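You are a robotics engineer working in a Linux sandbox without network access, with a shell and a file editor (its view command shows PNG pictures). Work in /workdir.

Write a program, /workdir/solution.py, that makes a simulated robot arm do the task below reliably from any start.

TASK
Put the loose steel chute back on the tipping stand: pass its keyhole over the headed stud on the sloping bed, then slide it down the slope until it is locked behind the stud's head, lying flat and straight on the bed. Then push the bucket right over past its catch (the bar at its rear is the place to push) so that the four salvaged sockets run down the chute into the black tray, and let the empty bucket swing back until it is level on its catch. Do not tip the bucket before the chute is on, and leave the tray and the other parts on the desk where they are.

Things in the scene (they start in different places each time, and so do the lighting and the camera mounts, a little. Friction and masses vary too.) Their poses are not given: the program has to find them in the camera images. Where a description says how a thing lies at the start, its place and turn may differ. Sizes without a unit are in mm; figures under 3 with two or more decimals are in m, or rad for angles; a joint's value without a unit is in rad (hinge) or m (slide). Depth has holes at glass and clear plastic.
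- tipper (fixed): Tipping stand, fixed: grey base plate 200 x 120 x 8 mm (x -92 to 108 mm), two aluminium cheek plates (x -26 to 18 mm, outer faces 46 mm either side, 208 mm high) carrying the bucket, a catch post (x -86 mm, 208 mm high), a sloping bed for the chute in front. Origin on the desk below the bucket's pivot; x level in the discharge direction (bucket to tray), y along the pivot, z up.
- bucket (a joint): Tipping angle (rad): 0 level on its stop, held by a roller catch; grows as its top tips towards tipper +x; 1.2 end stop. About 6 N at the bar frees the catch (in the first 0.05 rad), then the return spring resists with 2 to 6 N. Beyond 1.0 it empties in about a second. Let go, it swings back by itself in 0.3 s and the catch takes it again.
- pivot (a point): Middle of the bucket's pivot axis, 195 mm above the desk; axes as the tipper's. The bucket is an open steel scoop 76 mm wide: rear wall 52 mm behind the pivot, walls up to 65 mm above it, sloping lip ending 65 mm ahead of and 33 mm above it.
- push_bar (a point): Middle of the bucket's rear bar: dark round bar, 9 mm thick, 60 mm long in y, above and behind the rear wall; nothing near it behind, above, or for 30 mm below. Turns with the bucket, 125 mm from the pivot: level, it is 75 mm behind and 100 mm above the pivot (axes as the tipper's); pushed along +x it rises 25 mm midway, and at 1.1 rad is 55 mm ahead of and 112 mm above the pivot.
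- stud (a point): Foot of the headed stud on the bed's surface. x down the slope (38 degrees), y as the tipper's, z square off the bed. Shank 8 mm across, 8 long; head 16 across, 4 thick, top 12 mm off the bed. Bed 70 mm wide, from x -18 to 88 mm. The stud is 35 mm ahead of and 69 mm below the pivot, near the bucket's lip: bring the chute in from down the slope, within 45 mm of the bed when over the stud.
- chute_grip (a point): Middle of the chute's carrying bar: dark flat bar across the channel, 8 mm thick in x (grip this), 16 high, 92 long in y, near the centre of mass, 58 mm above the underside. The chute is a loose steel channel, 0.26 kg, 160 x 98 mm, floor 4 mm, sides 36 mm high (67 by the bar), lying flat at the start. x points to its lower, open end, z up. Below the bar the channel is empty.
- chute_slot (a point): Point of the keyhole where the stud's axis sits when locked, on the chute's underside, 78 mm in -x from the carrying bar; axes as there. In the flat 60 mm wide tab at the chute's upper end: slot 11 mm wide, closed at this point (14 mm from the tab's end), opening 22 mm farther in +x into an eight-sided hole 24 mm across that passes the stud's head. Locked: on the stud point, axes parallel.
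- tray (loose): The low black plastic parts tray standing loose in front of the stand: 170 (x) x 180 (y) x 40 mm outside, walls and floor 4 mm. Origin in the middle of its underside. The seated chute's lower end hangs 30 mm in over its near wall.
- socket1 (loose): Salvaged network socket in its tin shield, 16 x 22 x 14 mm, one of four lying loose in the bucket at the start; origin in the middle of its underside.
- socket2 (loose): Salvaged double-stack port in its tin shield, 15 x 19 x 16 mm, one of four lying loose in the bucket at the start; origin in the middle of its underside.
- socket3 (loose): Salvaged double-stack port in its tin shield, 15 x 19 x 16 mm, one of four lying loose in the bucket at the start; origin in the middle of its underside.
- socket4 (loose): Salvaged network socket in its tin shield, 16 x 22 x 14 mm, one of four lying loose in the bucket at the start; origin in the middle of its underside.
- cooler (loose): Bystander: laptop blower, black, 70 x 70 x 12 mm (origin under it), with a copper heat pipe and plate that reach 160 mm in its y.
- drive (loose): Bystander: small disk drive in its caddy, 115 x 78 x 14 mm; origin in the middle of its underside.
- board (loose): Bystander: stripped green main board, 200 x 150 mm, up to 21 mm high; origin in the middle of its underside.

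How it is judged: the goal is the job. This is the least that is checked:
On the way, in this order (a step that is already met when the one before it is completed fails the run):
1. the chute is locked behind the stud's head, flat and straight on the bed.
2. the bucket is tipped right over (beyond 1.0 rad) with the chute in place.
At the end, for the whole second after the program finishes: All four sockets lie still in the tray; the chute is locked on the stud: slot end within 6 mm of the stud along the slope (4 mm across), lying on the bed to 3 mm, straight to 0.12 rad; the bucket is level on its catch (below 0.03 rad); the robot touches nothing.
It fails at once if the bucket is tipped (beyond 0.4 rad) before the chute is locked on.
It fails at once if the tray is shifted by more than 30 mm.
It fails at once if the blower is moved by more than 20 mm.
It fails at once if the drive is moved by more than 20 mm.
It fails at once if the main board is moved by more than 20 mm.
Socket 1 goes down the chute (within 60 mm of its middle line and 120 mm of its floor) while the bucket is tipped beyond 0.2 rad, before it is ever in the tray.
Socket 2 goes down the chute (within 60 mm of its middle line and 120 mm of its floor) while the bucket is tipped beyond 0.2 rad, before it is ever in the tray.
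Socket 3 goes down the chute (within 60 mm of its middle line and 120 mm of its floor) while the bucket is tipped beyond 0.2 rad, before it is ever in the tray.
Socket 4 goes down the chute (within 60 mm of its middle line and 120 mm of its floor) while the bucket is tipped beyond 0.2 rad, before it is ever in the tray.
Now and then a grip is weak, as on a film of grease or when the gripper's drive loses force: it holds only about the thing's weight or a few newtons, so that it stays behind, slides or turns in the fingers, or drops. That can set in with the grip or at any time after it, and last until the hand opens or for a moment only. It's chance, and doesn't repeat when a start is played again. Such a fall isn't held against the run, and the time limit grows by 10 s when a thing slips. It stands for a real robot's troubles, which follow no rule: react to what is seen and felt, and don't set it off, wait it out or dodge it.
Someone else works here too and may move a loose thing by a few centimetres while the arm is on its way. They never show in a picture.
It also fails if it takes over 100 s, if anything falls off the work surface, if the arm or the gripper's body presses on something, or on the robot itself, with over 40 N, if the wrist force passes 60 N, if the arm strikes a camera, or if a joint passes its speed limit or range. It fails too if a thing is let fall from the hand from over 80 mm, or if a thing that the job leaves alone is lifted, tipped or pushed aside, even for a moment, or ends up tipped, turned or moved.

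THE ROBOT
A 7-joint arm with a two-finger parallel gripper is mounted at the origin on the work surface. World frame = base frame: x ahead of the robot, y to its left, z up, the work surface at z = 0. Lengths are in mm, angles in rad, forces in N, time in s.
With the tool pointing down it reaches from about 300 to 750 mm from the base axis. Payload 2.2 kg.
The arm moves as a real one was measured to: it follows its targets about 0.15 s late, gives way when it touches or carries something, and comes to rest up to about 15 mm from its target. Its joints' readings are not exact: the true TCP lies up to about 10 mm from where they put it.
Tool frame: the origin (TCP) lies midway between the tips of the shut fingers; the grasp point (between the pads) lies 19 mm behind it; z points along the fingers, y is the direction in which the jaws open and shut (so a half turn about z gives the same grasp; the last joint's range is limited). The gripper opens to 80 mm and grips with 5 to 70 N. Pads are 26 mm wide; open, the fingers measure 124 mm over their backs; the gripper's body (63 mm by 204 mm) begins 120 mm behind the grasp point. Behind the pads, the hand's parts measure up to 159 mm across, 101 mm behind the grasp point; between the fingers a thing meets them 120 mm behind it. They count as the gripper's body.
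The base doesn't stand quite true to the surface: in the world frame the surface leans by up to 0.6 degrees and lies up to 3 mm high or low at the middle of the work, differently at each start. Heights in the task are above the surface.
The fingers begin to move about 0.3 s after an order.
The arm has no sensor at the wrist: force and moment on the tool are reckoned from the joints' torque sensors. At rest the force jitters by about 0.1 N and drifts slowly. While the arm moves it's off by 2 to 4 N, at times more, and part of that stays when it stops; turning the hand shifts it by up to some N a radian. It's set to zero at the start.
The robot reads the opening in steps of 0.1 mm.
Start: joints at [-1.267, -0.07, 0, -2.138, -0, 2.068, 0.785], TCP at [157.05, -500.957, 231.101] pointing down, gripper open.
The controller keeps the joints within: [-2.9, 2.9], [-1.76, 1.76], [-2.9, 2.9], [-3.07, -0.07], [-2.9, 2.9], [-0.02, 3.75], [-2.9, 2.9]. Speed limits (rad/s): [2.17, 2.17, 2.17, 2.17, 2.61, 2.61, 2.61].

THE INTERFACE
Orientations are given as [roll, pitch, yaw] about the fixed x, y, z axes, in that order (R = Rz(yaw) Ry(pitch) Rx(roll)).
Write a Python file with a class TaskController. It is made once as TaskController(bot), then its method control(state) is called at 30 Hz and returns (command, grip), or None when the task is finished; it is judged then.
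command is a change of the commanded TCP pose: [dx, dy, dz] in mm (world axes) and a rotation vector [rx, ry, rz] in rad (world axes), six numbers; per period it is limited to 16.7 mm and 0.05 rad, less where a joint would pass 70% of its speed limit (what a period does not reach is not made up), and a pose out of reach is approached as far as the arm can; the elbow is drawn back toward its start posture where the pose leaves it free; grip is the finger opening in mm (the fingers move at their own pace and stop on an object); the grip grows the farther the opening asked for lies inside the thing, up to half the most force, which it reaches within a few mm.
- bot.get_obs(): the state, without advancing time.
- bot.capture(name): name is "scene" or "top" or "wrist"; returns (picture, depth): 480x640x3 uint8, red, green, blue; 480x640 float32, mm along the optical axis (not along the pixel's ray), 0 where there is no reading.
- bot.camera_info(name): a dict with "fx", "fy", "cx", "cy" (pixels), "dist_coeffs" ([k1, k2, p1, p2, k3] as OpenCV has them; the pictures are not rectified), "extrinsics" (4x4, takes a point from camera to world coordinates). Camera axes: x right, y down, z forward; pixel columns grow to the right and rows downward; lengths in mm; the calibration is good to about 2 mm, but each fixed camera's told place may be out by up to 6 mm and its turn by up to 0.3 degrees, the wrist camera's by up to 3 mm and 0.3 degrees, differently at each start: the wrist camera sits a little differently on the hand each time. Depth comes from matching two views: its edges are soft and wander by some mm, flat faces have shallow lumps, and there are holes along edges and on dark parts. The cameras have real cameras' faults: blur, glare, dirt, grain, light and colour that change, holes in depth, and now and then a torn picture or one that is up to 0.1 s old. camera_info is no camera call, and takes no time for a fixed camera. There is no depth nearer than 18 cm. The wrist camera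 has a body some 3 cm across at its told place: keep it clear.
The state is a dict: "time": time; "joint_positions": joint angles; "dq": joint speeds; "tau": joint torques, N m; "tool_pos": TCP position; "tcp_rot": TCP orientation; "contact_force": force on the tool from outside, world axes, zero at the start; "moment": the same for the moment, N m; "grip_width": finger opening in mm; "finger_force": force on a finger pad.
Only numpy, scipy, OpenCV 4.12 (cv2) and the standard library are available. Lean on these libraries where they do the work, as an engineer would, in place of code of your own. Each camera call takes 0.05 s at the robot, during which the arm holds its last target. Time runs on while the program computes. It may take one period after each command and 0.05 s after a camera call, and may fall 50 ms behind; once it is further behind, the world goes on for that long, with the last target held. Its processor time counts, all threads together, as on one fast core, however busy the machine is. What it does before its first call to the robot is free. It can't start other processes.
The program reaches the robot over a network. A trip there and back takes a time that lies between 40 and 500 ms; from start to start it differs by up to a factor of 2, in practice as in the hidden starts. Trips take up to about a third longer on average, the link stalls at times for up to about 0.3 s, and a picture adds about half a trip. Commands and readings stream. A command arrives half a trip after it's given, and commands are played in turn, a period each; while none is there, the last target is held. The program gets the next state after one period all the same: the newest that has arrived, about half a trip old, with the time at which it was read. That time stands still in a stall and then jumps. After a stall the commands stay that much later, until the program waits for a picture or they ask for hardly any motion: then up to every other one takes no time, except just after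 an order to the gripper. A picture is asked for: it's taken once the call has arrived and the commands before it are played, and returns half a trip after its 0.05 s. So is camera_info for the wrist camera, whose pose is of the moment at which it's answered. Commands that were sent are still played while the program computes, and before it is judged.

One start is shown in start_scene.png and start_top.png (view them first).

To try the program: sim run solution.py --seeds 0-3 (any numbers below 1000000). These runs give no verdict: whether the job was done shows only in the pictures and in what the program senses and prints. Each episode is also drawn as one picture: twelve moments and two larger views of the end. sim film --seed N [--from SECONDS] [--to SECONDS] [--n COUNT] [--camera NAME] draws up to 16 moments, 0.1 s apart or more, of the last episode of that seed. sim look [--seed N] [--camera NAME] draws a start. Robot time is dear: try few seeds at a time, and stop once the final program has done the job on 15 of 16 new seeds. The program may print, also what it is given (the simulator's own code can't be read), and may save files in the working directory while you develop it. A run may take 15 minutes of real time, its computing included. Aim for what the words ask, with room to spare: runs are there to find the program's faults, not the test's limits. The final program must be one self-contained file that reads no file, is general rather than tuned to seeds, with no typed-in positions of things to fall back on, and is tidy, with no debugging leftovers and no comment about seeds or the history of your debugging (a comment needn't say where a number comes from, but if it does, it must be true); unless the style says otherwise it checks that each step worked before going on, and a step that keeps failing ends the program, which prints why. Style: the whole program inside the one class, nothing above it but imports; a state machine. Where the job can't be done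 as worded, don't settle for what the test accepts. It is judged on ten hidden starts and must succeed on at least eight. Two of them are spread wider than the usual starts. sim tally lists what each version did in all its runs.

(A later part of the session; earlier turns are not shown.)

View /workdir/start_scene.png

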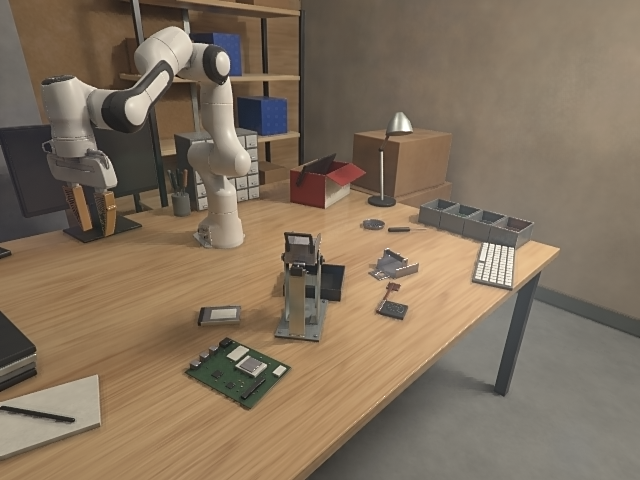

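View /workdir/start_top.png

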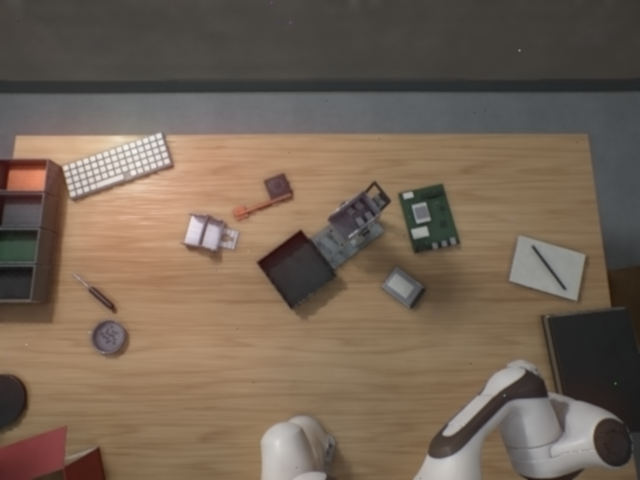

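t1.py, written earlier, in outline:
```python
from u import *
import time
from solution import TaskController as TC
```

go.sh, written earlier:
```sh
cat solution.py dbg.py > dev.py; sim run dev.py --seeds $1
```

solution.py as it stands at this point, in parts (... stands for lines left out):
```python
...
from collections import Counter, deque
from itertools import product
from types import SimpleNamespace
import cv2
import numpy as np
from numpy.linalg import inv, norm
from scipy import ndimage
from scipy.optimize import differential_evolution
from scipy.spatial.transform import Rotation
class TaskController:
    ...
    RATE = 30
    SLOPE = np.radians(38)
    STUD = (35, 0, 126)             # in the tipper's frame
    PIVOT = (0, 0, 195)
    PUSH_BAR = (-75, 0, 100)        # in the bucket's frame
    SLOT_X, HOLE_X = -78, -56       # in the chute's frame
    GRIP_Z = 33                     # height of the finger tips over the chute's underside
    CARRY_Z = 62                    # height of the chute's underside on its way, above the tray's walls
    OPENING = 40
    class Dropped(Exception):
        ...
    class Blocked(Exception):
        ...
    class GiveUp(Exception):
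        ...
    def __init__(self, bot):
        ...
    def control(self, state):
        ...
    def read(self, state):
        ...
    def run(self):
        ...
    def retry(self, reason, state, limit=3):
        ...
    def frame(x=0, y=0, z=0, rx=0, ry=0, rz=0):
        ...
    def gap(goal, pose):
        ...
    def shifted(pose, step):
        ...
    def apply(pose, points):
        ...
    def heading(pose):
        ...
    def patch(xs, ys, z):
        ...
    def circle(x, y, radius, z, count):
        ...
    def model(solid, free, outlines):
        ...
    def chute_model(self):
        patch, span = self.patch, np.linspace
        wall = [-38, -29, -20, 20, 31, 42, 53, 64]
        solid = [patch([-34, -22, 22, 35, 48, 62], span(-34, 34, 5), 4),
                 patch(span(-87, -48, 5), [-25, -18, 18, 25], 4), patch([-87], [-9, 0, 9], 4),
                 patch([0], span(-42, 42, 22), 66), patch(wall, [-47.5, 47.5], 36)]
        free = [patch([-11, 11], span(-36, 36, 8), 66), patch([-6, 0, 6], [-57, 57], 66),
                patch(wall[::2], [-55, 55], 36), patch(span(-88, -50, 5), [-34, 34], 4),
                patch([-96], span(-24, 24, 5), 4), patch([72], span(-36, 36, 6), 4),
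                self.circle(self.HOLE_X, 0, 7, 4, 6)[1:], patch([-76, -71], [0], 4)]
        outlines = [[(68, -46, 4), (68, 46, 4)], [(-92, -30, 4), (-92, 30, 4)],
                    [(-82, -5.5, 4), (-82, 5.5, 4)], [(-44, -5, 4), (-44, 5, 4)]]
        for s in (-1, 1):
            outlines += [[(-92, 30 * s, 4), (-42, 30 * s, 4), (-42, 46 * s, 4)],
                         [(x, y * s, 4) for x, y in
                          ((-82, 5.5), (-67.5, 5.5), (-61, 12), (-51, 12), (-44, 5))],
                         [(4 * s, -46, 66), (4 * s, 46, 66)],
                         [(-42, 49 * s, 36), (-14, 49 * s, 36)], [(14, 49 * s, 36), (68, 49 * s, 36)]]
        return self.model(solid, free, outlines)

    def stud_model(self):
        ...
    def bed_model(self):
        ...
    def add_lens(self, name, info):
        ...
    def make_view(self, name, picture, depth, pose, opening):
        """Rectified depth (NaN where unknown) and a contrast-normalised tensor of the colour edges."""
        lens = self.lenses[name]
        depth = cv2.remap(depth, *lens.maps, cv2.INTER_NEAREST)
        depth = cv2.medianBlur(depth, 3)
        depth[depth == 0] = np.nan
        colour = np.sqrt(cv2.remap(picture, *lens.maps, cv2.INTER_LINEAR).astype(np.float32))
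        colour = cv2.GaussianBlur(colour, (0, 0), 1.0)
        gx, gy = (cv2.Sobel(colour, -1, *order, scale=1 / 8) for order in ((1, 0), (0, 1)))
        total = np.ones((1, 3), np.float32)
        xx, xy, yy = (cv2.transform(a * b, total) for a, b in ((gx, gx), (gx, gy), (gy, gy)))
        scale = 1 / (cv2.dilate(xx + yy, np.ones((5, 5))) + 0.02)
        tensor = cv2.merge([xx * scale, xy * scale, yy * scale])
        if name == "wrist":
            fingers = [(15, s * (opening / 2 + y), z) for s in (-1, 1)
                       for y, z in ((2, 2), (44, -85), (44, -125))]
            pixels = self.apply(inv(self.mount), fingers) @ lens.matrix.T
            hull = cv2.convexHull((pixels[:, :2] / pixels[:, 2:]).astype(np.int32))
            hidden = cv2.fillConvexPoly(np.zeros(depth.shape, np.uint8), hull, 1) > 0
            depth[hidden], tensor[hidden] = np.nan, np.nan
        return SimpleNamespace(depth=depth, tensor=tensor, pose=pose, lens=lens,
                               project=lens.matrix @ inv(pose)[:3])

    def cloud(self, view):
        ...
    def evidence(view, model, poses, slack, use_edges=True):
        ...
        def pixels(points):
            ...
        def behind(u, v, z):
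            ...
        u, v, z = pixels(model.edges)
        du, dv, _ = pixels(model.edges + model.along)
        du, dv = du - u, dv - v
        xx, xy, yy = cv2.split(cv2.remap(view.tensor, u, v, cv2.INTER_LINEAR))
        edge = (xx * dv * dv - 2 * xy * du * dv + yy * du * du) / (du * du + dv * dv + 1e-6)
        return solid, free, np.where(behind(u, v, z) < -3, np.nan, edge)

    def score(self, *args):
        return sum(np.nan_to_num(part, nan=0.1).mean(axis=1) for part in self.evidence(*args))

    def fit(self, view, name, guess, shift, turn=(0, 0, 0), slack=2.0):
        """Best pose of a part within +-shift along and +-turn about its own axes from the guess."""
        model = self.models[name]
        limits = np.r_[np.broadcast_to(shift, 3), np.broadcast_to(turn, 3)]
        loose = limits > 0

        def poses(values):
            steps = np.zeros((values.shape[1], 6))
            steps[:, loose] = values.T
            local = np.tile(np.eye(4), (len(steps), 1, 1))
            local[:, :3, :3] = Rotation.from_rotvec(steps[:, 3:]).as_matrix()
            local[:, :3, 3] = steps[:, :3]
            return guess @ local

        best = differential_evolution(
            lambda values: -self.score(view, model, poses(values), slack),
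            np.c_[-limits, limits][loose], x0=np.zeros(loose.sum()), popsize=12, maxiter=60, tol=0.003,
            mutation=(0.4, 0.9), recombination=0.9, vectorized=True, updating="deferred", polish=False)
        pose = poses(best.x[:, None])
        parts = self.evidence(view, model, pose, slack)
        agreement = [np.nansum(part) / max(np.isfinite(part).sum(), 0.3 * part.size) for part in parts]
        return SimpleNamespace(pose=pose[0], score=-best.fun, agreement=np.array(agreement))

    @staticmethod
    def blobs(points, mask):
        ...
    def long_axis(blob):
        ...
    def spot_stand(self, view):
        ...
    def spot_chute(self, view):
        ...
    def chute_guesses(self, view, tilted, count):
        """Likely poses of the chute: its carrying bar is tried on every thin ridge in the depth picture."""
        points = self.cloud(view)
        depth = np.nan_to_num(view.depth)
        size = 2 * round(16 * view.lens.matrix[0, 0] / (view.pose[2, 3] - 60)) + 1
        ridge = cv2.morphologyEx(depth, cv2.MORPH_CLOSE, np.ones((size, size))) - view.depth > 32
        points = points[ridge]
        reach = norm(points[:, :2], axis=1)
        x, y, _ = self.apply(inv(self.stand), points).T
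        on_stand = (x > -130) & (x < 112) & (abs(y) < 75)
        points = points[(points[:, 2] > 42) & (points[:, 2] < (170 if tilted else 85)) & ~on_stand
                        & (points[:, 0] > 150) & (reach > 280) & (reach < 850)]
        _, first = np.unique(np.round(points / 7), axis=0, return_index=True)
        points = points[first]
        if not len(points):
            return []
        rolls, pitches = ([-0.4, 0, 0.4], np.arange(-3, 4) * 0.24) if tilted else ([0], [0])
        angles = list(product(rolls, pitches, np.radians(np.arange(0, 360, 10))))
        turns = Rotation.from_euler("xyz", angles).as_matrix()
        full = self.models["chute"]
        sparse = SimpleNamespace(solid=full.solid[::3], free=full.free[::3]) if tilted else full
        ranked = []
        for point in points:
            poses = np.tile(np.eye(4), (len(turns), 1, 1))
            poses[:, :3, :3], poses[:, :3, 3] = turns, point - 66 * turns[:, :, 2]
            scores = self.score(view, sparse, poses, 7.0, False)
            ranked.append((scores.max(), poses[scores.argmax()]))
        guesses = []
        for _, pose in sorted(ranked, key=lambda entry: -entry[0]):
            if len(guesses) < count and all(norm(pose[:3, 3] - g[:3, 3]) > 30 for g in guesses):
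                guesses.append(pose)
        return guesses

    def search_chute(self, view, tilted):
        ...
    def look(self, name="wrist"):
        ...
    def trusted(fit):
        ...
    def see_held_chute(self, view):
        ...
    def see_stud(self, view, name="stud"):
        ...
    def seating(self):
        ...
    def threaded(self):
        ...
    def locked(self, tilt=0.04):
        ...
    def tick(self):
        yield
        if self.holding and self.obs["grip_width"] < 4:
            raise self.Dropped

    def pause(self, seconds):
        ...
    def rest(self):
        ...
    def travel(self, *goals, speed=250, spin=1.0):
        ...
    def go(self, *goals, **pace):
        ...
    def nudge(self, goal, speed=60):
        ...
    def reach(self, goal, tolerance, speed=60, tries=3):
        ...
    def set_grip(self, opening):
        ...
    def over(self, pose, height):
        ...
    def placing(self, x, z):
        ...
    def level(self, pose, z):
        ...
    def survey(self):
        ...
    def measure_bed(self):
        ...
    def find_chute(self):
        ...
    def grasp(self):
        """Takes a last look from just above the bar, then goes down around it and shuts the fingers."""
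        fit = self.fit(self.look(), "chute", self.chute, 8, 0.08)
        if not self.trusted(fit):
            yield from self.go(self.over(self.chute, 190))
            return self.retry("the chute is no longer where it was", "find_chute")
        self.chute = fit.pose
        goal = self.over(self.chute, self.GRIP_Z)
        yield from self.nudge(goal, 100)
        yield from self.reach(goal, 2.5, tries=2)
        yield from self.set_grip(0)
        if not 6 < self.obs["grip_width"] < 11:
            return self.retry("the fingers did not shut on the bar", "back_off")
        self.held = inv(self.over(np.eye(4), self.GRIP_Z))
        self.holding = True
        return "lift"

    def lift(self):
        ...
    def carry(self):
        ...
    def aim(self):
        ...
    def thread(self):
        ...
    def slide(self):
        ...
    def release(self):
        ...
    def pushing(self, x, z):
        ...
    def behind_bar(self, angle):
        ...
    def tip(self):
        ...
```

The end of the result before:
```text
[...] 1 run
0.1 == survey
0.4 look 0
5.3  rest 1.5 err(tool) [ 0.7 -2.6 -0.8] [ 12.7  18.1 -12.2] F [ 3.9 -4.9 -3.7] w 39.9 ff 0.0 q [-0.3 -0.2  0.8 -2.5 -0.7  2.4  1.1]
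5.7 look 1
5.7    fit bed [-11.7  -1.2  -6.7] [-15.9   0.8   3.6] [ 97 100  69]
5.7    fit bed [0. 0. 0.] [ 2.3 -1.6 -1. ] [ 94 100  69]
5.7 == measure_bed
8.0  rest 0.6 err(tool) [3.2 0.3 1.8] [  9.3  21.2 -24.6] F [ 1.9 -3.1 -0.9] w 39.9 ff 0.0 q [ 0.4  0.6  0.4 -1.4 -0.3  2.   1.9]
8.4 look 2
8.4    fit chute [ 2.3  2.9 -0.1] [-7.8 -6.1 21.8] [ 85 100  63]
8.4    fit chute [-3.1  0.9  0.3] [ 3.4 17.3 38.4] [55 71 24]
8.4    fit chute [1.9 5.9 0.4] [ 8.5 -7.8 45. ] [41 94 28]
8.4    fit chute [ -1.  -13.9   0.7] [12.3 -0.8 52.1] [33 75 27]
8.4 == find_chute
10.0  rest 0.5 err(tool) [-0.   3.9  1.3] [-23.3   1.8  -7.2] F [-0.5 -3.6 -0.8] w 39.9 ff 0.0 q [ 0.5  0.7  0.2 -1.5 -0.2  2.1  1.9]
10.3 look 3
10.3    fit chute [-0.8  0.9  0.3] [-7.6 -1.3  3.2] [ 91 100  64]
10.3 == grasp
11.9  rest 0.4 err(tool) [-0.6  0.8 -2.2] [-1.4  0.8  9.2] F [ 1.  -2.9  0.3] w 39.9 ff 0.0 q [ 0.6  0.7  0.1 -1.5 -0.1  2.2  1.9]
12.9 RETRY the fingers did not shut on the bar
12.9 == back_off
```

```bash
cd /workdir; python3 - <<'E'
import pickle
log=pickle.load(open('d/r000.pk','rb'))[0]
for l in log[-28::2]: print(round(l[0]['time'],2),l[3],l[0]['grip_width'],l[0]['finger_force'])
log=pickle.load(open('d/e0.pk','rb'))[0]
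for l,_ in log:
    if 26.5<l['time']<29.3 and round(l['time']*30)%2: print(round(l['time'],2),round(l['grip_width'],1),round(l['finger_force'],1))
E
```

```text
11.82 40 39.942 0.0
11.88 0 39.942 0.0
11.96 0 39.942 0.0
12.01 0 39.942 0.0
12.09 0 39.942 0.0
12.15 0 39.942 0.0
12.42 0 38.43 0.0
12.47 0 33.768 0.0
12.53 0 29.106 0.0
12.58 0 23.436 0.0
12.68 0 14.364 0.0
12.74 0 7.686 2.01079823076725
12.81 0 5.796 34.99077066779137
12.88 0 5.796 34.99045103788376
26.62 39.9 0.4
26.69 39.9 0.4
26.77 39.9 0.4
26.98 39.9 0.4
27.18 27.6 1.1
27.29 18.3 17.6
27.36 19.9 12.5
27.38 19.9 12.3
27.42 19.9 12.2
27.56 19.9 12.2
27.58 19.9 12.2
27.62 19.9 12.2
27.69 19.9 12.2
27.71 19.9 12.2
27.76 19.9 12.2
27.78 19.9 12.2
27.82 19.9 12.2
27.89 19.9 12.2
27.96 19.9 12.2
27.98 19.9 12.2
28.02 19.9 12.2
28.56 19.9 12.2
28.62 19.9 12.2
28.69 19.9 12.2
28.76 19.9 12.2
28.82 19.9 12.2
28.84 19.9 12.2
28.89 19.9 12.2
29.02 18.6 12.2
29.11 16.5 12.2
29.22 2.8 0.0
```

```bash
cd /workdir; sed -i 's/if not 6 < self.obs\["grip_width"\] < 11/if not 4 < self.obs["grip_width"] < 10/; s/self.obs\["grip_width"\] < 4:/self.obs["grip_width"] < 3:/' solution.py; sh go.sh 1-1; tail -n +17 d/r001.txt
```

```text
seed 1: ran (36.78 s, 0.67 s of it while the program computed)
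  peaks (forces smoothed over 0.04 s; joint_speed as a share of its limit): {'wrist_N': 8.66, 'joint_speed': 0.5}
  printed:
    30.7 s: the chute did not slide home; going to 'slide'.
    35.3 s: the chute does not lie locked; going to 'done'.
    Done: the chute is locked on, the bucket is empty and level.
    /workdir/d/r001 end 35.0
seed 1 drawn, picture: /workdir/pics/film_15_1.png
1 run
10.2    fit chute [-0.8  0.7  0.3] [-1.6  2.   4.5] [ 90 100  64]
10.2 == grasp
11.8  rest 0.4 err(tool) [-0.7  1.  -2.4] [-1.7  1.3 12.5] F [ 1.3 -3.5  0.1] w 39.9 ff 0.0 q [ 0.6  0.7  0.1 -1.5 -0.1  2.2  1.9]
12.5  rest 0.5 err(tool) [-0.3  0.8 -0.7] [ 0.1 -0.2  0.6] F [ 0.8 -2.9 -1.1] w 39.9 ff 0.0 q [ 0.6  0.7  0.1 -1.5 -0.1  2.2  1.9]
13.5 == lift
15.0  rest 0.5 err(tool) [ 3.4 -1.2  7.4] [ 4.3 20.3  8.8] F [ 0.5 -4.4  3. ] w 5.8 ff 35.0 q [ 0.7  0.7  0.  -1.5 -0.1  2.1  1.8]
15.3 look 4
15.3    fit chute [1.6 1.1 1.2] [ 3.8 -0.1 -1.5] [ 97 100  65]
15.3 == carry
19.0  rest 0.6 err(tool) [-3.4 -5.5  1.6] [16.9 -1.8 19.7] F [ 4.  -6.   0.5] w 5.8 ff 35.0 q [ 0.4  0.   0.  -2.5 -1.1  2.5  1.3]
19.3 look 5
19.3    fit chute [ 0.1  0.2 -0. ] [-0.8 -4.6  2.2] [ 94 100  53]
19.3    fit bed [1.3 1.1 0.5] [ 0. -0. -0.] [98 95 56]
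19.3 == aim
21.1  rest 0.4 err(tool) [ 2.5 -3.9  2.8] [-3.  -0.3 -2.2] F [ 3.2 -6.8 -0.2] w 5.8 ff 35.0 q [ 0.3  0.  -0.  -2.4 -1.1  2.5  1.2]
21.8  rest 0.5 err(tool) [-3.2  2.3 -0.6] [ -3.5 -11.    2.4] F [ 4.3 -7.3 -1.1] w 5.8 ff 35.0 q [ 0.3  0.  -0.  -2.4 -1.1  2.5  1.2]
22.1 look 6
22.1    fit chute [ 0.2 -0.   0.2] [-0.  -2.4 -0.8] [ 97 100  56]
22.1    fit stud [-0.7 -0.4  0.1] [ 0. -0. -0.] [87 99 41]
22.1    seating [-23.5   4.1  16.8] [10.9  1.1 -3.2]
22.1 == thread
22.9  rest 0.5 err(tool) [-2.3  1.8 -1.9] [-3.4 -6.6 -1.8] F [ 4.2 -6.7 -0.7] w 5.8 ff 35.0 q [ 0.3  0.  -0.  -2.4 -1.1  2.5  1.2]
23.2 look 7
23.2    fit chute [ 0.   0.2 -0.1] [-8.3  0.8 -1.1] [ 97 100  58]
23.2    fit stud [-0.1 -0.3  0.1] [ 0. -0. -0.] [92 95 50]
23.2    seating [-23.8   3.   17.1] [-1.8  4.3  1. ]
23.9  rest 0.5 err(tool) [-1.8  0.7 -1.1] [-2.3  3.7 -2. ] F [ 4.3 -6.4 -0.3] w 5.8 ff 35.0 q [ 0.3  0.  -0.  -2.4 -1.1  2.5  1.2]
24.3 look 8
24.3    fit chute [ 0.1 -0.4 -0. ] [-5.4  0.5  2.3] [ 95 100  58]
24.3    fit stud [ 1.1  0.  -0.4] [ 0. -0. -0.] [96 82 59]
24.3    seating [-23.8   0.9  16.7] [-9.1  2.8  4.2]
25.1  rest 0.6 err(tool) [1.2 1.  1. ] [-2.   7.6 -6.1] F [ 4.1 -6.3 -0.6] w 5.8 ff 35.0 q [ 0.3  0.  -0.  -2.4 -1.1  2.5  1.2]
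25.4 look 9
25.4    fit chute [0.  0.  0.2] [16.1 -0.7 -4.4] [ 95 100  54]
25.4    fit stud [-1.2  0.8  0.3] [ 0. -0. -0.] [99 99 50]
25.4    seating [-21.9  -2.4  14.1] [8.5 1.3 1.7]
26.0  rest 0.3 err(tool) [ 2.6 -0.1  1. ] [-1.3 -8.4 -1.7] F [ 4.4 -6.4 -0.6] w 5.8 ff 35.0 q [ 0.3  0.  -0.  -2.4 -1.1  2.5  1.2]
27.1  rest 0.6 err(tool) [-0.   0.4 -1.8] [ 2.7 -4.5 -3.9] F [ 4.1 -6.4 -0.5] w 5.8 ff 35.0 q [ 0.3  0.  -0.  -2.4 -1.1  2.5  1.2]
28.3  rest 0.4 err(tool) [-1.7 -0.8 -2.2] [  2.4  -0.3 -16.1] F [ 4.1 -7.1 -4.1] w 5.8 ff 35.0 q [ 0.3  0.1 -0.  -2.4 -1.1  2.5  1.2]
28.6 look 10
28.6    fit chute [-0.4  0.1 -0.2] [-15.7   9.8  -6.5] [88 81 54]
28.6    fit stud [ 0.8 -0.  -0. ] [ 0. -0. -0.] [ 97 100  70]
28.6    seating [-22.4   1.1   0.7] [-15.3   7.4   9.5]
28.6 == slide
30.4  rest 0.4 err(tool) [ 2.3  7.1 -1.9] [-0.1 18.6  9.6] F [ 1.2 -4.  -7.7] w 5.8 ff 35.0 q [ 0.3  0.1 -0.  -2.4 -1.1  2.5  1.3]
30.7 look 11
30.7    fit chute [-0.4  1.  -0. ] [24.5  1.1  1.3] [ 96 100  45]
30.7    fit stud [ 0.8 -0.1 -0. ] [ 0. -0. -0.] [ 98 100  71]
30.7    seating [-5.3 -1.2 -0.1] [ 5.8  1.1 -8.4]
30.7 RETRY the chute did not slide home
31.7  rest 0.4 err(tool) [ 1.4  1.7 -1.8] [-5.6 -2.7  0.6] F [  0.3  -2.4 -10.6] w 5.8 ff 35.0 q [ 0.3  0.1 -0.  -2.4 -1.2  2.5  1.3]
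32.0 look 12
32.0    fit chute [-0.1 -0.1  0.1] [-1.8  1.9 -2. ] [90 96 51]
32.0    fit stud [ 0.4  0.1 -0. ] [ 0. -0. -0.] [ 99 100  67]
32.0    seating [ 0.7 -1.3  0.5] [ 0.9  7.5 -2.8]
32.0 == release
35.0  rest 0.6 err(tool) [ 7.5 -0.6  3.6] [ 0.1 22.5 13. ] F [ 4.3 -4.7 -2.4] w 40.1 ff 0.0 q [ 0.4 -0.1  0.  -2.5 -1.   2.4  1.2]
35.3 look 13
35.3    fit chute [-1.  -4.9 -0. ] [ 6.8  5.4 -2.8] [75 99 49]
35.3    fit stud [-1.5 -1.2 -0.8] [ 0. -0. -0.] [ 91 100  70]
35.3    seating [ 1.1 -4.7  1.7] [ 7.6 12.9 -5.6]
35.3 RETRY the chute does not lie locked
35.3 == done
```

```bash
cd /workdir; cat > show.py <<'E'
from t1 import *
import sys
from types import SimpleNamespace
def load(r):
    log,sh,c.mount,L=pickle.load(open(f'd/r{int(r):03d}.pk','rb'))
    for k,(m,maps) in L.items():
        cc,rr=np.meshgrid(np.arange(640),np.arange(480));c.lenses[k]=SimpleNamespace(matrix=m,maps=maps,rays=np.dstack([cc,rr,np.ones_like(rr)])@np.linalg.inv(m).T)
    return log,sh
def view(s): return c.make_view(s['name'],s['im'],s['d'],s['pose'],s['obs']['grip_width'])
if __name__=='__main__':
    ims=[]
    for a in sys.argv[1:]:
        r,ks=a.split(':');log,sh=load(r)
        for k in ks.split(','):
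            dep=k.endswith('d');s=sh[int(k.rstrip('d'))];v=view(s)
            im=col(v.depth,180,450) if dep else cv2.remap(s['im'][...,::-1].copy(),*v.lens.maps,1)
            if not dep: im[np.isnan(v.tensor[...,0])]//=2
            best={}
            for n,p,sc in s['fits']:
                if n not in best or sc>best[n][1]: best[n]=(p,sc)
            for n,(P,_) in best.items():
                if n not in c.models: continue
                for q in c.apply(P,c.models[n].edges)@v.project[:,:3].T+v.project[:,3]: cv2.circle(im,tuple(np.round(q[:2]/q[2]).astype(int)),1,(0,255,0) if n=='chute' else (0,0,255),-1)
            cv2.putText(im,f'{r}:{k}',(5,20),0,.7,(255,255,255),2);ims.append(im)
    cv2.imwrite('a.png',grid(ims,2))
E
python3 show.py 1:5,9,12,13,13d,12d
```

View /workdir/a.png

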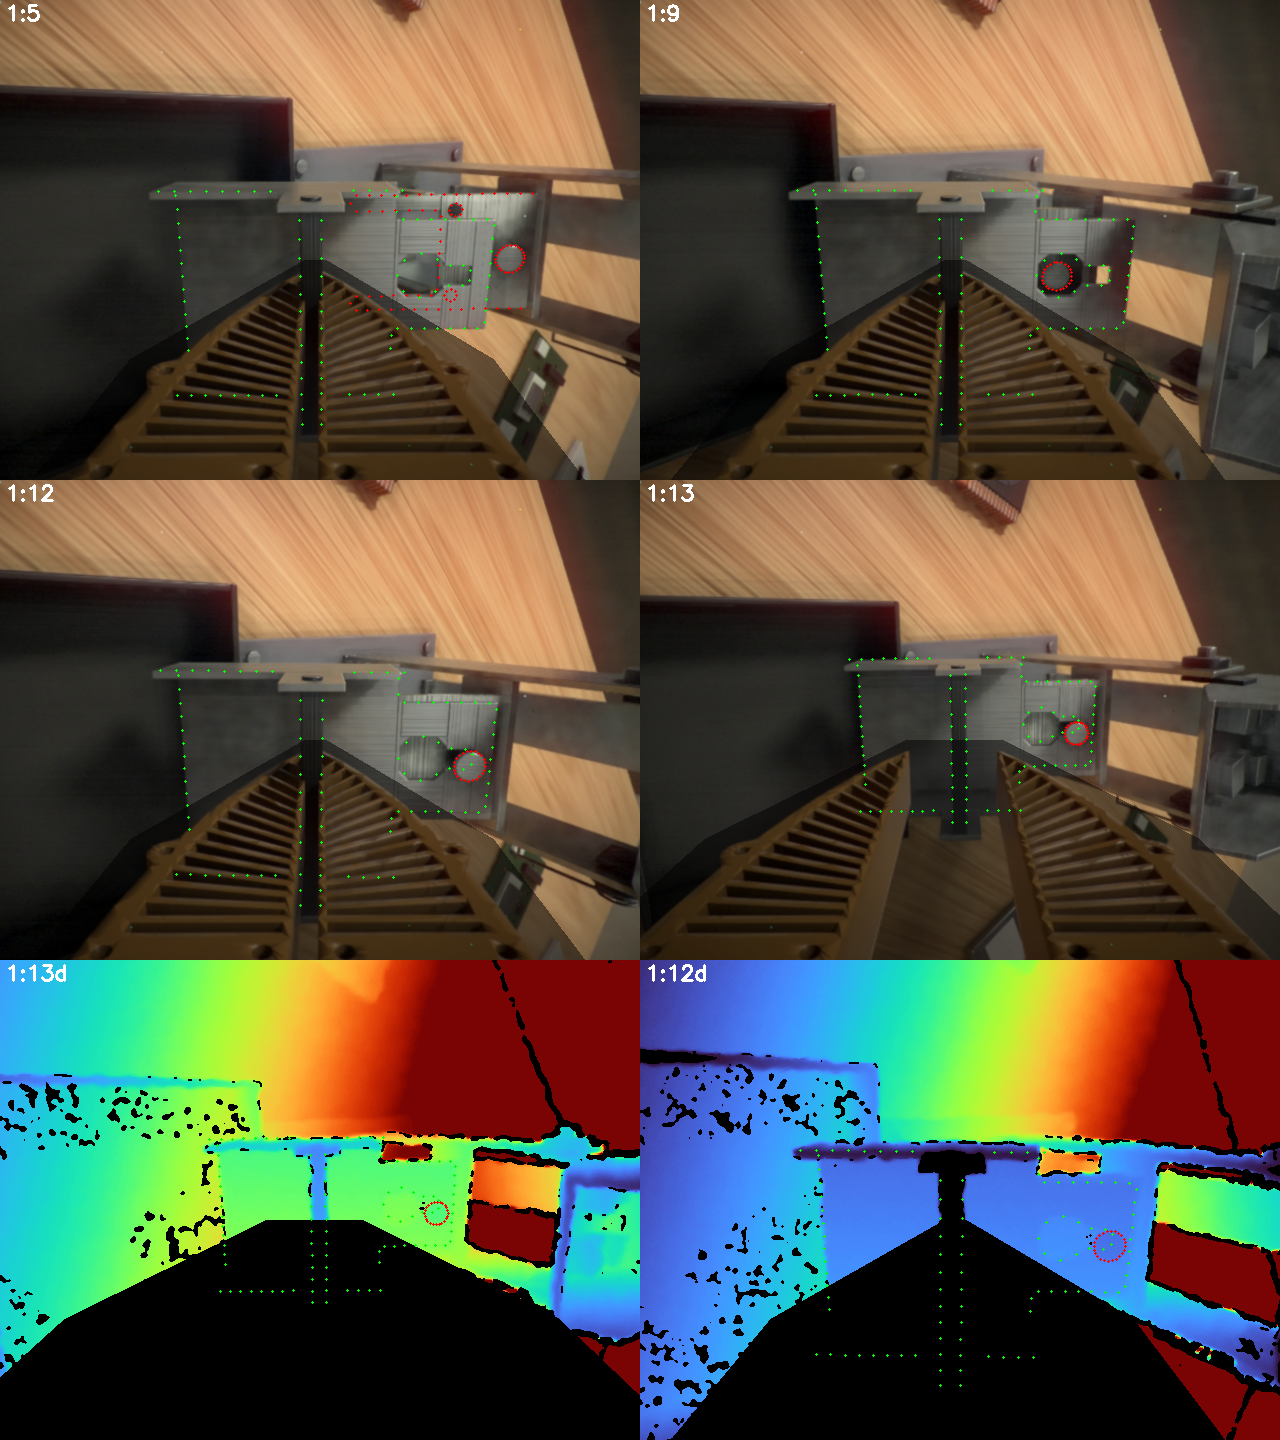

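```bash
cd /workdir; python3 - <<'E'
s=open('solution.py').read()
s=s.replace('''                         [(-42, 49 * s, 36), (-14, 49 * s, 36)], [(14, 49 * s, 36), (68, 49 * s, 36)]]
''','''                         [(-12, 46 * s, 67), (-12, 49 * s, 67), (12, 49 * s, 67), (12, 46 * s, 67)]]
            outlines += [[(a, y * s, 36), (b, y * s, 36)] for a, b in ((-42, -16), (16, 68)) for y in (46, 49)]
''')
a=s.index('            fingers = [(15');b=s.index('        return SimpleNamespace(depth=depth')
s=s[:a]+'''            hidden = np.zeros(depth.shape, np.uint8)
            for side in (-1, 1):
                finger = [(x, side * (opening / 2 + y), z) for x in (-15, 15)
                          for y, z in ((-3, 1), (2, 1), (42, -85), (42, -125), (-3, -125))]
                pixels = self.apply(inv(self.mount), finger) @ lens.matrix.T
                cv2.fillConvexPoly(hidden, cv2.convexHull((pixels[:, :2] / pixels[:, 2:]).astype(np.int32)), 1)
            depth[hidden > 0], tensor[hidden > 0] = np.nan, np.nan
'''+s[b:]
s=s.replace('''        return sum(np.nan_to_num(part, nan=0.1).mean(axis=1) for part in self.evidence(*args))
''','''        """Agreement per kind of model point, over the points that show; few of them count for less."""
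        return np.array([np.nansum(part, axis=1) / np.maximum(np.isfinite(part).sum(axis=1), 0.35 * part.shape[1])
                         for part in self.evidence(*args)])
''').replace("def score(","def agreement(").replace("-self.score(view, model, poses(values), slack)","-self.agreement(view, model, poses(values), slack).sum(axis=0)").replace("self.score(view, sparse, poses, 7.0, False)","self.agreement(view, sparse, poses, 7.0, False).sum(axis=0)")
s=s.replace('''        parts = self.evidence(view, model, pose, slack)
        agreement = [np.nansum(part) / max(np.isfinite(part).sum(), 0.3 * part.size) for part in parts]
        return SimpleNamespace(pose=pose[0], score=-best.fun, agreement=np.array(agreement))
''','''        return SimpleNamespace(pose=pose[0], score=-best.fun,
                               agreement=self.agreement(view, model, pose, slack)[:, 0])
''').replace("popsize=12, maxiter=60, tol=0.003","popsize=20, maxiter=70, tol=0.002")
open('solution.py','w').write(s)
E
cat > t3.py <<'E'
from show import *
from scipy.spatial.transform import Rotation as Rot
log,sh=load(sys.argv[1])
for k,s in enumerate(sh):
  v=view(s)
  for n in c.models:
    F=[f for f in s['fits'] if f[0]==n]
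    if not F: continue
    P=max(F,key=lambda f:f[2])[1];o=[];t=time.time()
    for r in range(8):
        tn=0 if n!='chute' else .06
        f=c.fit(v,n,P@c.frame(*np.random.uniform(-3,3,3)*[1,1,.5],*np.random.uniform(-.3,.3,3)*tn),(7,7,3.5) if n=='stud' else 8,tn);d=np.linalg.inv(P)@f.pose
        o.append(np.r_[c.apply(d,[-56,0,0])+[56,0,0],Rot.from_matrix(d[:3,:3]).as_rotvec()*100])
    print(k,n,np.mean(o,0).round(1),np.ptp(o,axis=0).round(1),f.agreement,round((time.time()-t)/8,2))
E
python3 t3.py 1; python3 - <<'E'
from show import *
log,sh=load(1);B=sh[9]['bed'];np.set_printoptions(precision=1)
from scipy.spatial.transform import Rotation as Rot
ref=None
for st,T,_,_ in log[::3]:
    if 19<st['time']<24.5:
        A=c.frame(*st['tool_pos'],*st['tcp_rot'])
        if ref is None: ref=A;q0=st['joint_positions']
        f=lambda X:(np.r_[c.apply(np.linalg.inv(B),X[:3,3]),c.gap(X,ref)[3:]@B[:3,:3]*1e3])
        print('%.2f'%st['time'],f(T),f(A),((st['joint_positions']-q0)*1e3).round())
E
```

```text
1 bed [-0.  0.  0. -0. -0. -0.] [0.1 0.  0.1 0.  0.  0. ] [0.95 1.   0.7 ] 0.03
2 chute [-0.  -0.   0.1 -0.1  0.1 -0. ] [0.2 0.1 0.2 0.6 0.3 0.2] [0.83 1.   0.64] 0.07
3 chute [-0.   0.5  0.   0.7 -0.6  0.1] [0.2 0.1 0.2 0.4 0.2 0.2] [0.88 1.   0.68] 0.07
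4 chute [-0.1  0.2 -0.2 -0.3 -0.   0.2] [0.1 0.1 0.1 0.1 0.1 0.1] [0.98 1.   0.64] 0.1
5 chute [ 0.   0.1 -0.  -0.2 -0.1  0.1] [0.1 0.2 0.2 0.7 0.2 0.6] [0.94 1.   0.55] 0.1
5 bed [-0.  -0.3  0.   0.  -0.  -0. ] [0.3 0.3 0.2 0.  0.  0. ] [0.99 0.94 0.58] 0.03
6 chute [ 0.   0.2 -0.1 -0.1 -0.1  0.2] [0.2 0.1 0.1 0.6 0.2 0.5] [0.95 1.   0.61] 0.09
6 stud [ 1.1  0.4  0.   0.  -0.  -0. ] [0.1 0.6 0.3 0.  0.  0. ] [0.85 1.   0.46] 0.04
7 chute [-0.  -0.1  0.   0.6 -0.1  0.3] [0.1 0.2 0.2 0.4 0.1 0.1] [0.98 1.   0.61] 0.1
7 stud [ 0.1 -0.  -0.   0.  -0.  -0. ] [0.  0.1 0.1 0.  0.  0. ] [0.92 0.95 0.51] 0.03
8 chute [-0.2  0.4  0.1  1.2 -0.2  0.1] [0.2 0.1 0.1 0.4 0.2 0.1] [0.97 1.   0.6 ] 0.11
8 stud [-0.6  0.1 -0.5  0.  -0.  -0. ] [0. 0. 0. 0. 0. 0.] [0.89 0.93 0.6 ] 0.06
9 chute [-0.3  0.1 -0.2 -0.3 -0.1  0.5] [0.  0.2 0.1 0.3 0.3 0.1] [0.95 1.   0.61] 0.09
9 stud [ 0. -0.  0.  0. -0. -0.] [0.1 0.  0.1 0.  0.  0. ] [0.99 1.   0.5 ] 0.03
10 chute [ 0.1  0.3 -0.2  1.8 -0.3  1. ] [0.5 0.7 0.7 0.5 0.7 0.7] [0.98 0.79 0.59] 0.11
10 stud [-0.   0.  -0.1  0.  -0.  -0. ] [0.  0.1 0.1 0.  0.  0. ] [0.97 1.   0.71] 0.02
11 chute [-0.   0.2  0.1  0.3 -0.   0.1] [0.1 0.1 0.1 0.2 0.1 0.1] [0.96 1.   0.51] 0.08
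11 stud [ 0. -0. -0.  0. -0. -0.] [0.2 0.1 0.1 0.  0.  0. ] [0.98 1.   0.72] 0.02
12 chute [ 0.1  0.3 -0.3  0.3 -0.2  0.1] [0.1 0.1 0.1 0.7 0.1 0.5] [0.93 1.   0.54] 0.06
12 stud [-0.  0. -0.  0. -0. -0.] [0.  0.  0.1 0.  0.  0. ] [0.99 1.   0.67] 0.02
13 chute [-0.1  3.4 -0.2  0.2 -0.   0.3] [0.1 0.3 0.2 1.  0.2 0.2] [0.84 0.97 0.61] 0.06
13 stud [-0.  -0.1 -0.1  0.  -0.  -0. ] [0.  0.  0.1 0.  0.  0. ] [0.91 1.   0.7 ] 0.02
19.39 [100.2  -1.4  59.5  -1.4  17.3  19.2] [106.6   1.8  58.1   0.    0.    0. ] [0. 0. 0. 0. 0. 0. 0.]
19.48 [98.3 -1.5 59.4 -1.4 18.1 19.8] [106.6   1.8  58.1   0.   -0.    0. ] [ 0.  0. -0. -0.  0. -0. -0.]
19.57 [95.3 -1.7 59.3 -1.5 19.3 20.8] [106.6   1.8  58.1   0.1  -0.    0. ] [ 0. -0.  0. -0.  0. -0.  0.]
19.70 [91.2 -1.9 59.1 -1.5 21.  22.1] [106.6   1.8  58.1   0.   -0.   -0. ] [-0.  0. -0. -0. -0.  0.  0.]
19.79 [85.9 -2.1 58.9 -1.6 23.2 23.8] [106.6   1.8  58.1   0.1  -0.   -0. ] [-0.  0. -0. -0. -0. -0. -0.]
19.89 [79.9 -2.4 58.7 -1.7 25.7 25.8] [105.8   2.1  57.8   0.7   0.3  -0.2] [ 0. -0. -2.  0.  0. -0. -1.]
19.98 [73.9 -2.7 58.5 -1.8 28.2 27.7] [103.1   2.   57.2   1.3   1.4   0.3] [ 0. -0. -6.  3. -0. -0. -7.]
20.10 [67.9 -3.  58.3 -1.9 30.6 29.6] [97.6  1.1 56.3  1.5  4.1  1.8] [  0.  -0. -14.   9.   0.  -0. -18.]
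20.20 [62.  -3.2 58.  -2.  33.1 31.6] [91.9  0.2 55.6  1.4  6.9  3.7] [ -0.  -0. -22.  16.  -0.   0. -30.]
20.29 [57.  -3.5 57.9 -2.  35.2 33.2] [86.6 -0.7 54.9  1.3  9.6  5.9] [ -0.  -0. -30.  22.   0.  -0. -42.]
20.38 [53.1 -3.6 57.7 -2.1 36.7 34.4] [81.5 -1.5 54.3  1.2 12.2  8.1] [ -1.  -0. -36.  28.  -0.  -0. -53.]
20.49 [50.4 -3.8 57.6 -2.1 37.9 35.3] [75.7 -2.1 53.8  1.  15.3 10.5] [ -3.  -1. -42.  34.   0.  -0. -66.]
20.58 [48.9 -3.8 57.6 -2.1 38.5 35.8] [70.6 -2.5 53.6  0.8 17.9 12.5] [ -7.  -3. -46.  39.   0.  -0. -77.]
20.69 [48.5 -3.9 57.5 -2.2 38.7 35.9] [65.  -2.7 53.4  0.5 20.9 14.4] [-10.  -5. -49.  43.   0.  -0. -88.]
20.98 [48.5 -3.9 57.5 -2.2 38.7 35.9] [58.2 -3.1 53.3 -0.3 24.6 18.3] [ -16.   -8.  -53.   49.   -0.    0. -104.]
21.09 [48.3 -3.7 57.3 -2.2 38.5 35.8] [58.1 -3.1 53.3 -0.3 24.7 18.9] [ -16.   -8.  -53.   49.   -0.    0. -105.]
21.18 [46.  -2.3 54.2 -2.3 36.7 34.5] [58.1 -3.1 53.3 -0.3 24.7 19. ] [ -16.   -8.  -53.   49.   -0.   -0. -105.]
21.27 [44.6 -1.4 52.3 -2.4 35.6 33.8] [58.1 -3.  53.3 -0.2 24.7 19.1] [ -16.   -8.  -53.   49.    0.    0. -105.]
21.57 [44.6 -1.4 52.3 -2.4 35.6 33.8] [54.8 -0.1 50.9  5.4 24.9 16.5] [ -21.   -8.  -57.   49.    0.    0. -110.]
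21.67 [44.6 -1.4 52.3 -2.4 35.6 33.8] [52.3  2.2 49.   9.7 25.  14.8] [ -26.   -8.  -59.   49.    0.   -0. -113.]
21.77 [44.6 -1.4 52.3 -2.4 35.6 33.8] [51.9  2.6 48.7 10.5 25.  14.4] [ -27.   -8.  -60.   49.    0.    0. -114.]
22.25 [44.9 -2.1 51.9 -4.9 35.4 34.5] [51.9  2.6 48.7 10.5 25.  14.4] [ -27.   -8.  -60.   49.    0.   -0. -114.]
22.34 [ 46.   -4.6  50.7 -12.7  34.6  36.7] [51.9  2.6 48.7 10.4 25.  14.5] [ -27.   -8.  -59.   49.    0.   -0. -114.]
22.64 [ 46.1  -4.8  50.6 -13.3  34.6  36.9] [51.7  2.4 48.7  9.7 26.1 16. ] [ -27.   -8.  -60.   49.   -2.    0. -114.]
22.74 [ 46.1  -4.8  50.6 -13.3  34.6  36.9] [51.6  1.7 48.9  7.1 27.  18.4] [ -27.   -8.  -60.   49.   -5.    2. -114.]
22.83 [ 46.1  -4.8  50.6 -13.3  34.6  36.9] [51.6  1.5 49.   6.2 27.3 19.3] [ -27.   -8.  -60.   49.   -6.    3. -114.]
23.29 [ 46.9  -6.4  49.7 -12.4  32.4  36.4] [51.5  1.4 49.   6.  27.6 19.6] [ -27.   -8.  -60.   49.   -7.    3. -114.]
23.38 [ 47.8  -8.   48.8 -11.5  30.2  35.9] [51.5  1.4 49.   6.  27.6 19.6] [ -27.   -8.  -60.   49.   -7.    3. -114.]
23.68 [ 47.8  -8.   48.8 -11.5  30.2  35.9] [51.9  0.8 49.   4.3 26.6 19.9] [ -27.   -8.  -60.   49.   -7.    5. -114.]
23.77 [ 47.8  -8.   48.8 -11.5  30.2  35.9] [52.3  0.4 48.7  3.8 25.8 20.3] [ -27.   -6.  -60.   50.   -7.    6. -114.]
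23.88 [ 47.8  -8.   48.8 -11.5  30.2  35.9] [52.5  0.2 48.4  4.1 25.5 20.5] [ -27.   -5.  -60.   51.   -7.    6. -114.]
24.37 [48.2 -8.3 48.5 -9.5 29.5 35. ] [52.4  0.1 48.3  4.1 25.5 20.5] [ -27.   -4.  -60.   51.   -7.    6. -114.]
24.45 [49.4 -9.4 47.4 -2.9 27.5 32.1] [52.5  0.1 48.3  4.1 25.5 20.6] [ -27.   -4.  -60.   51.   -7.    6. -114.]
```

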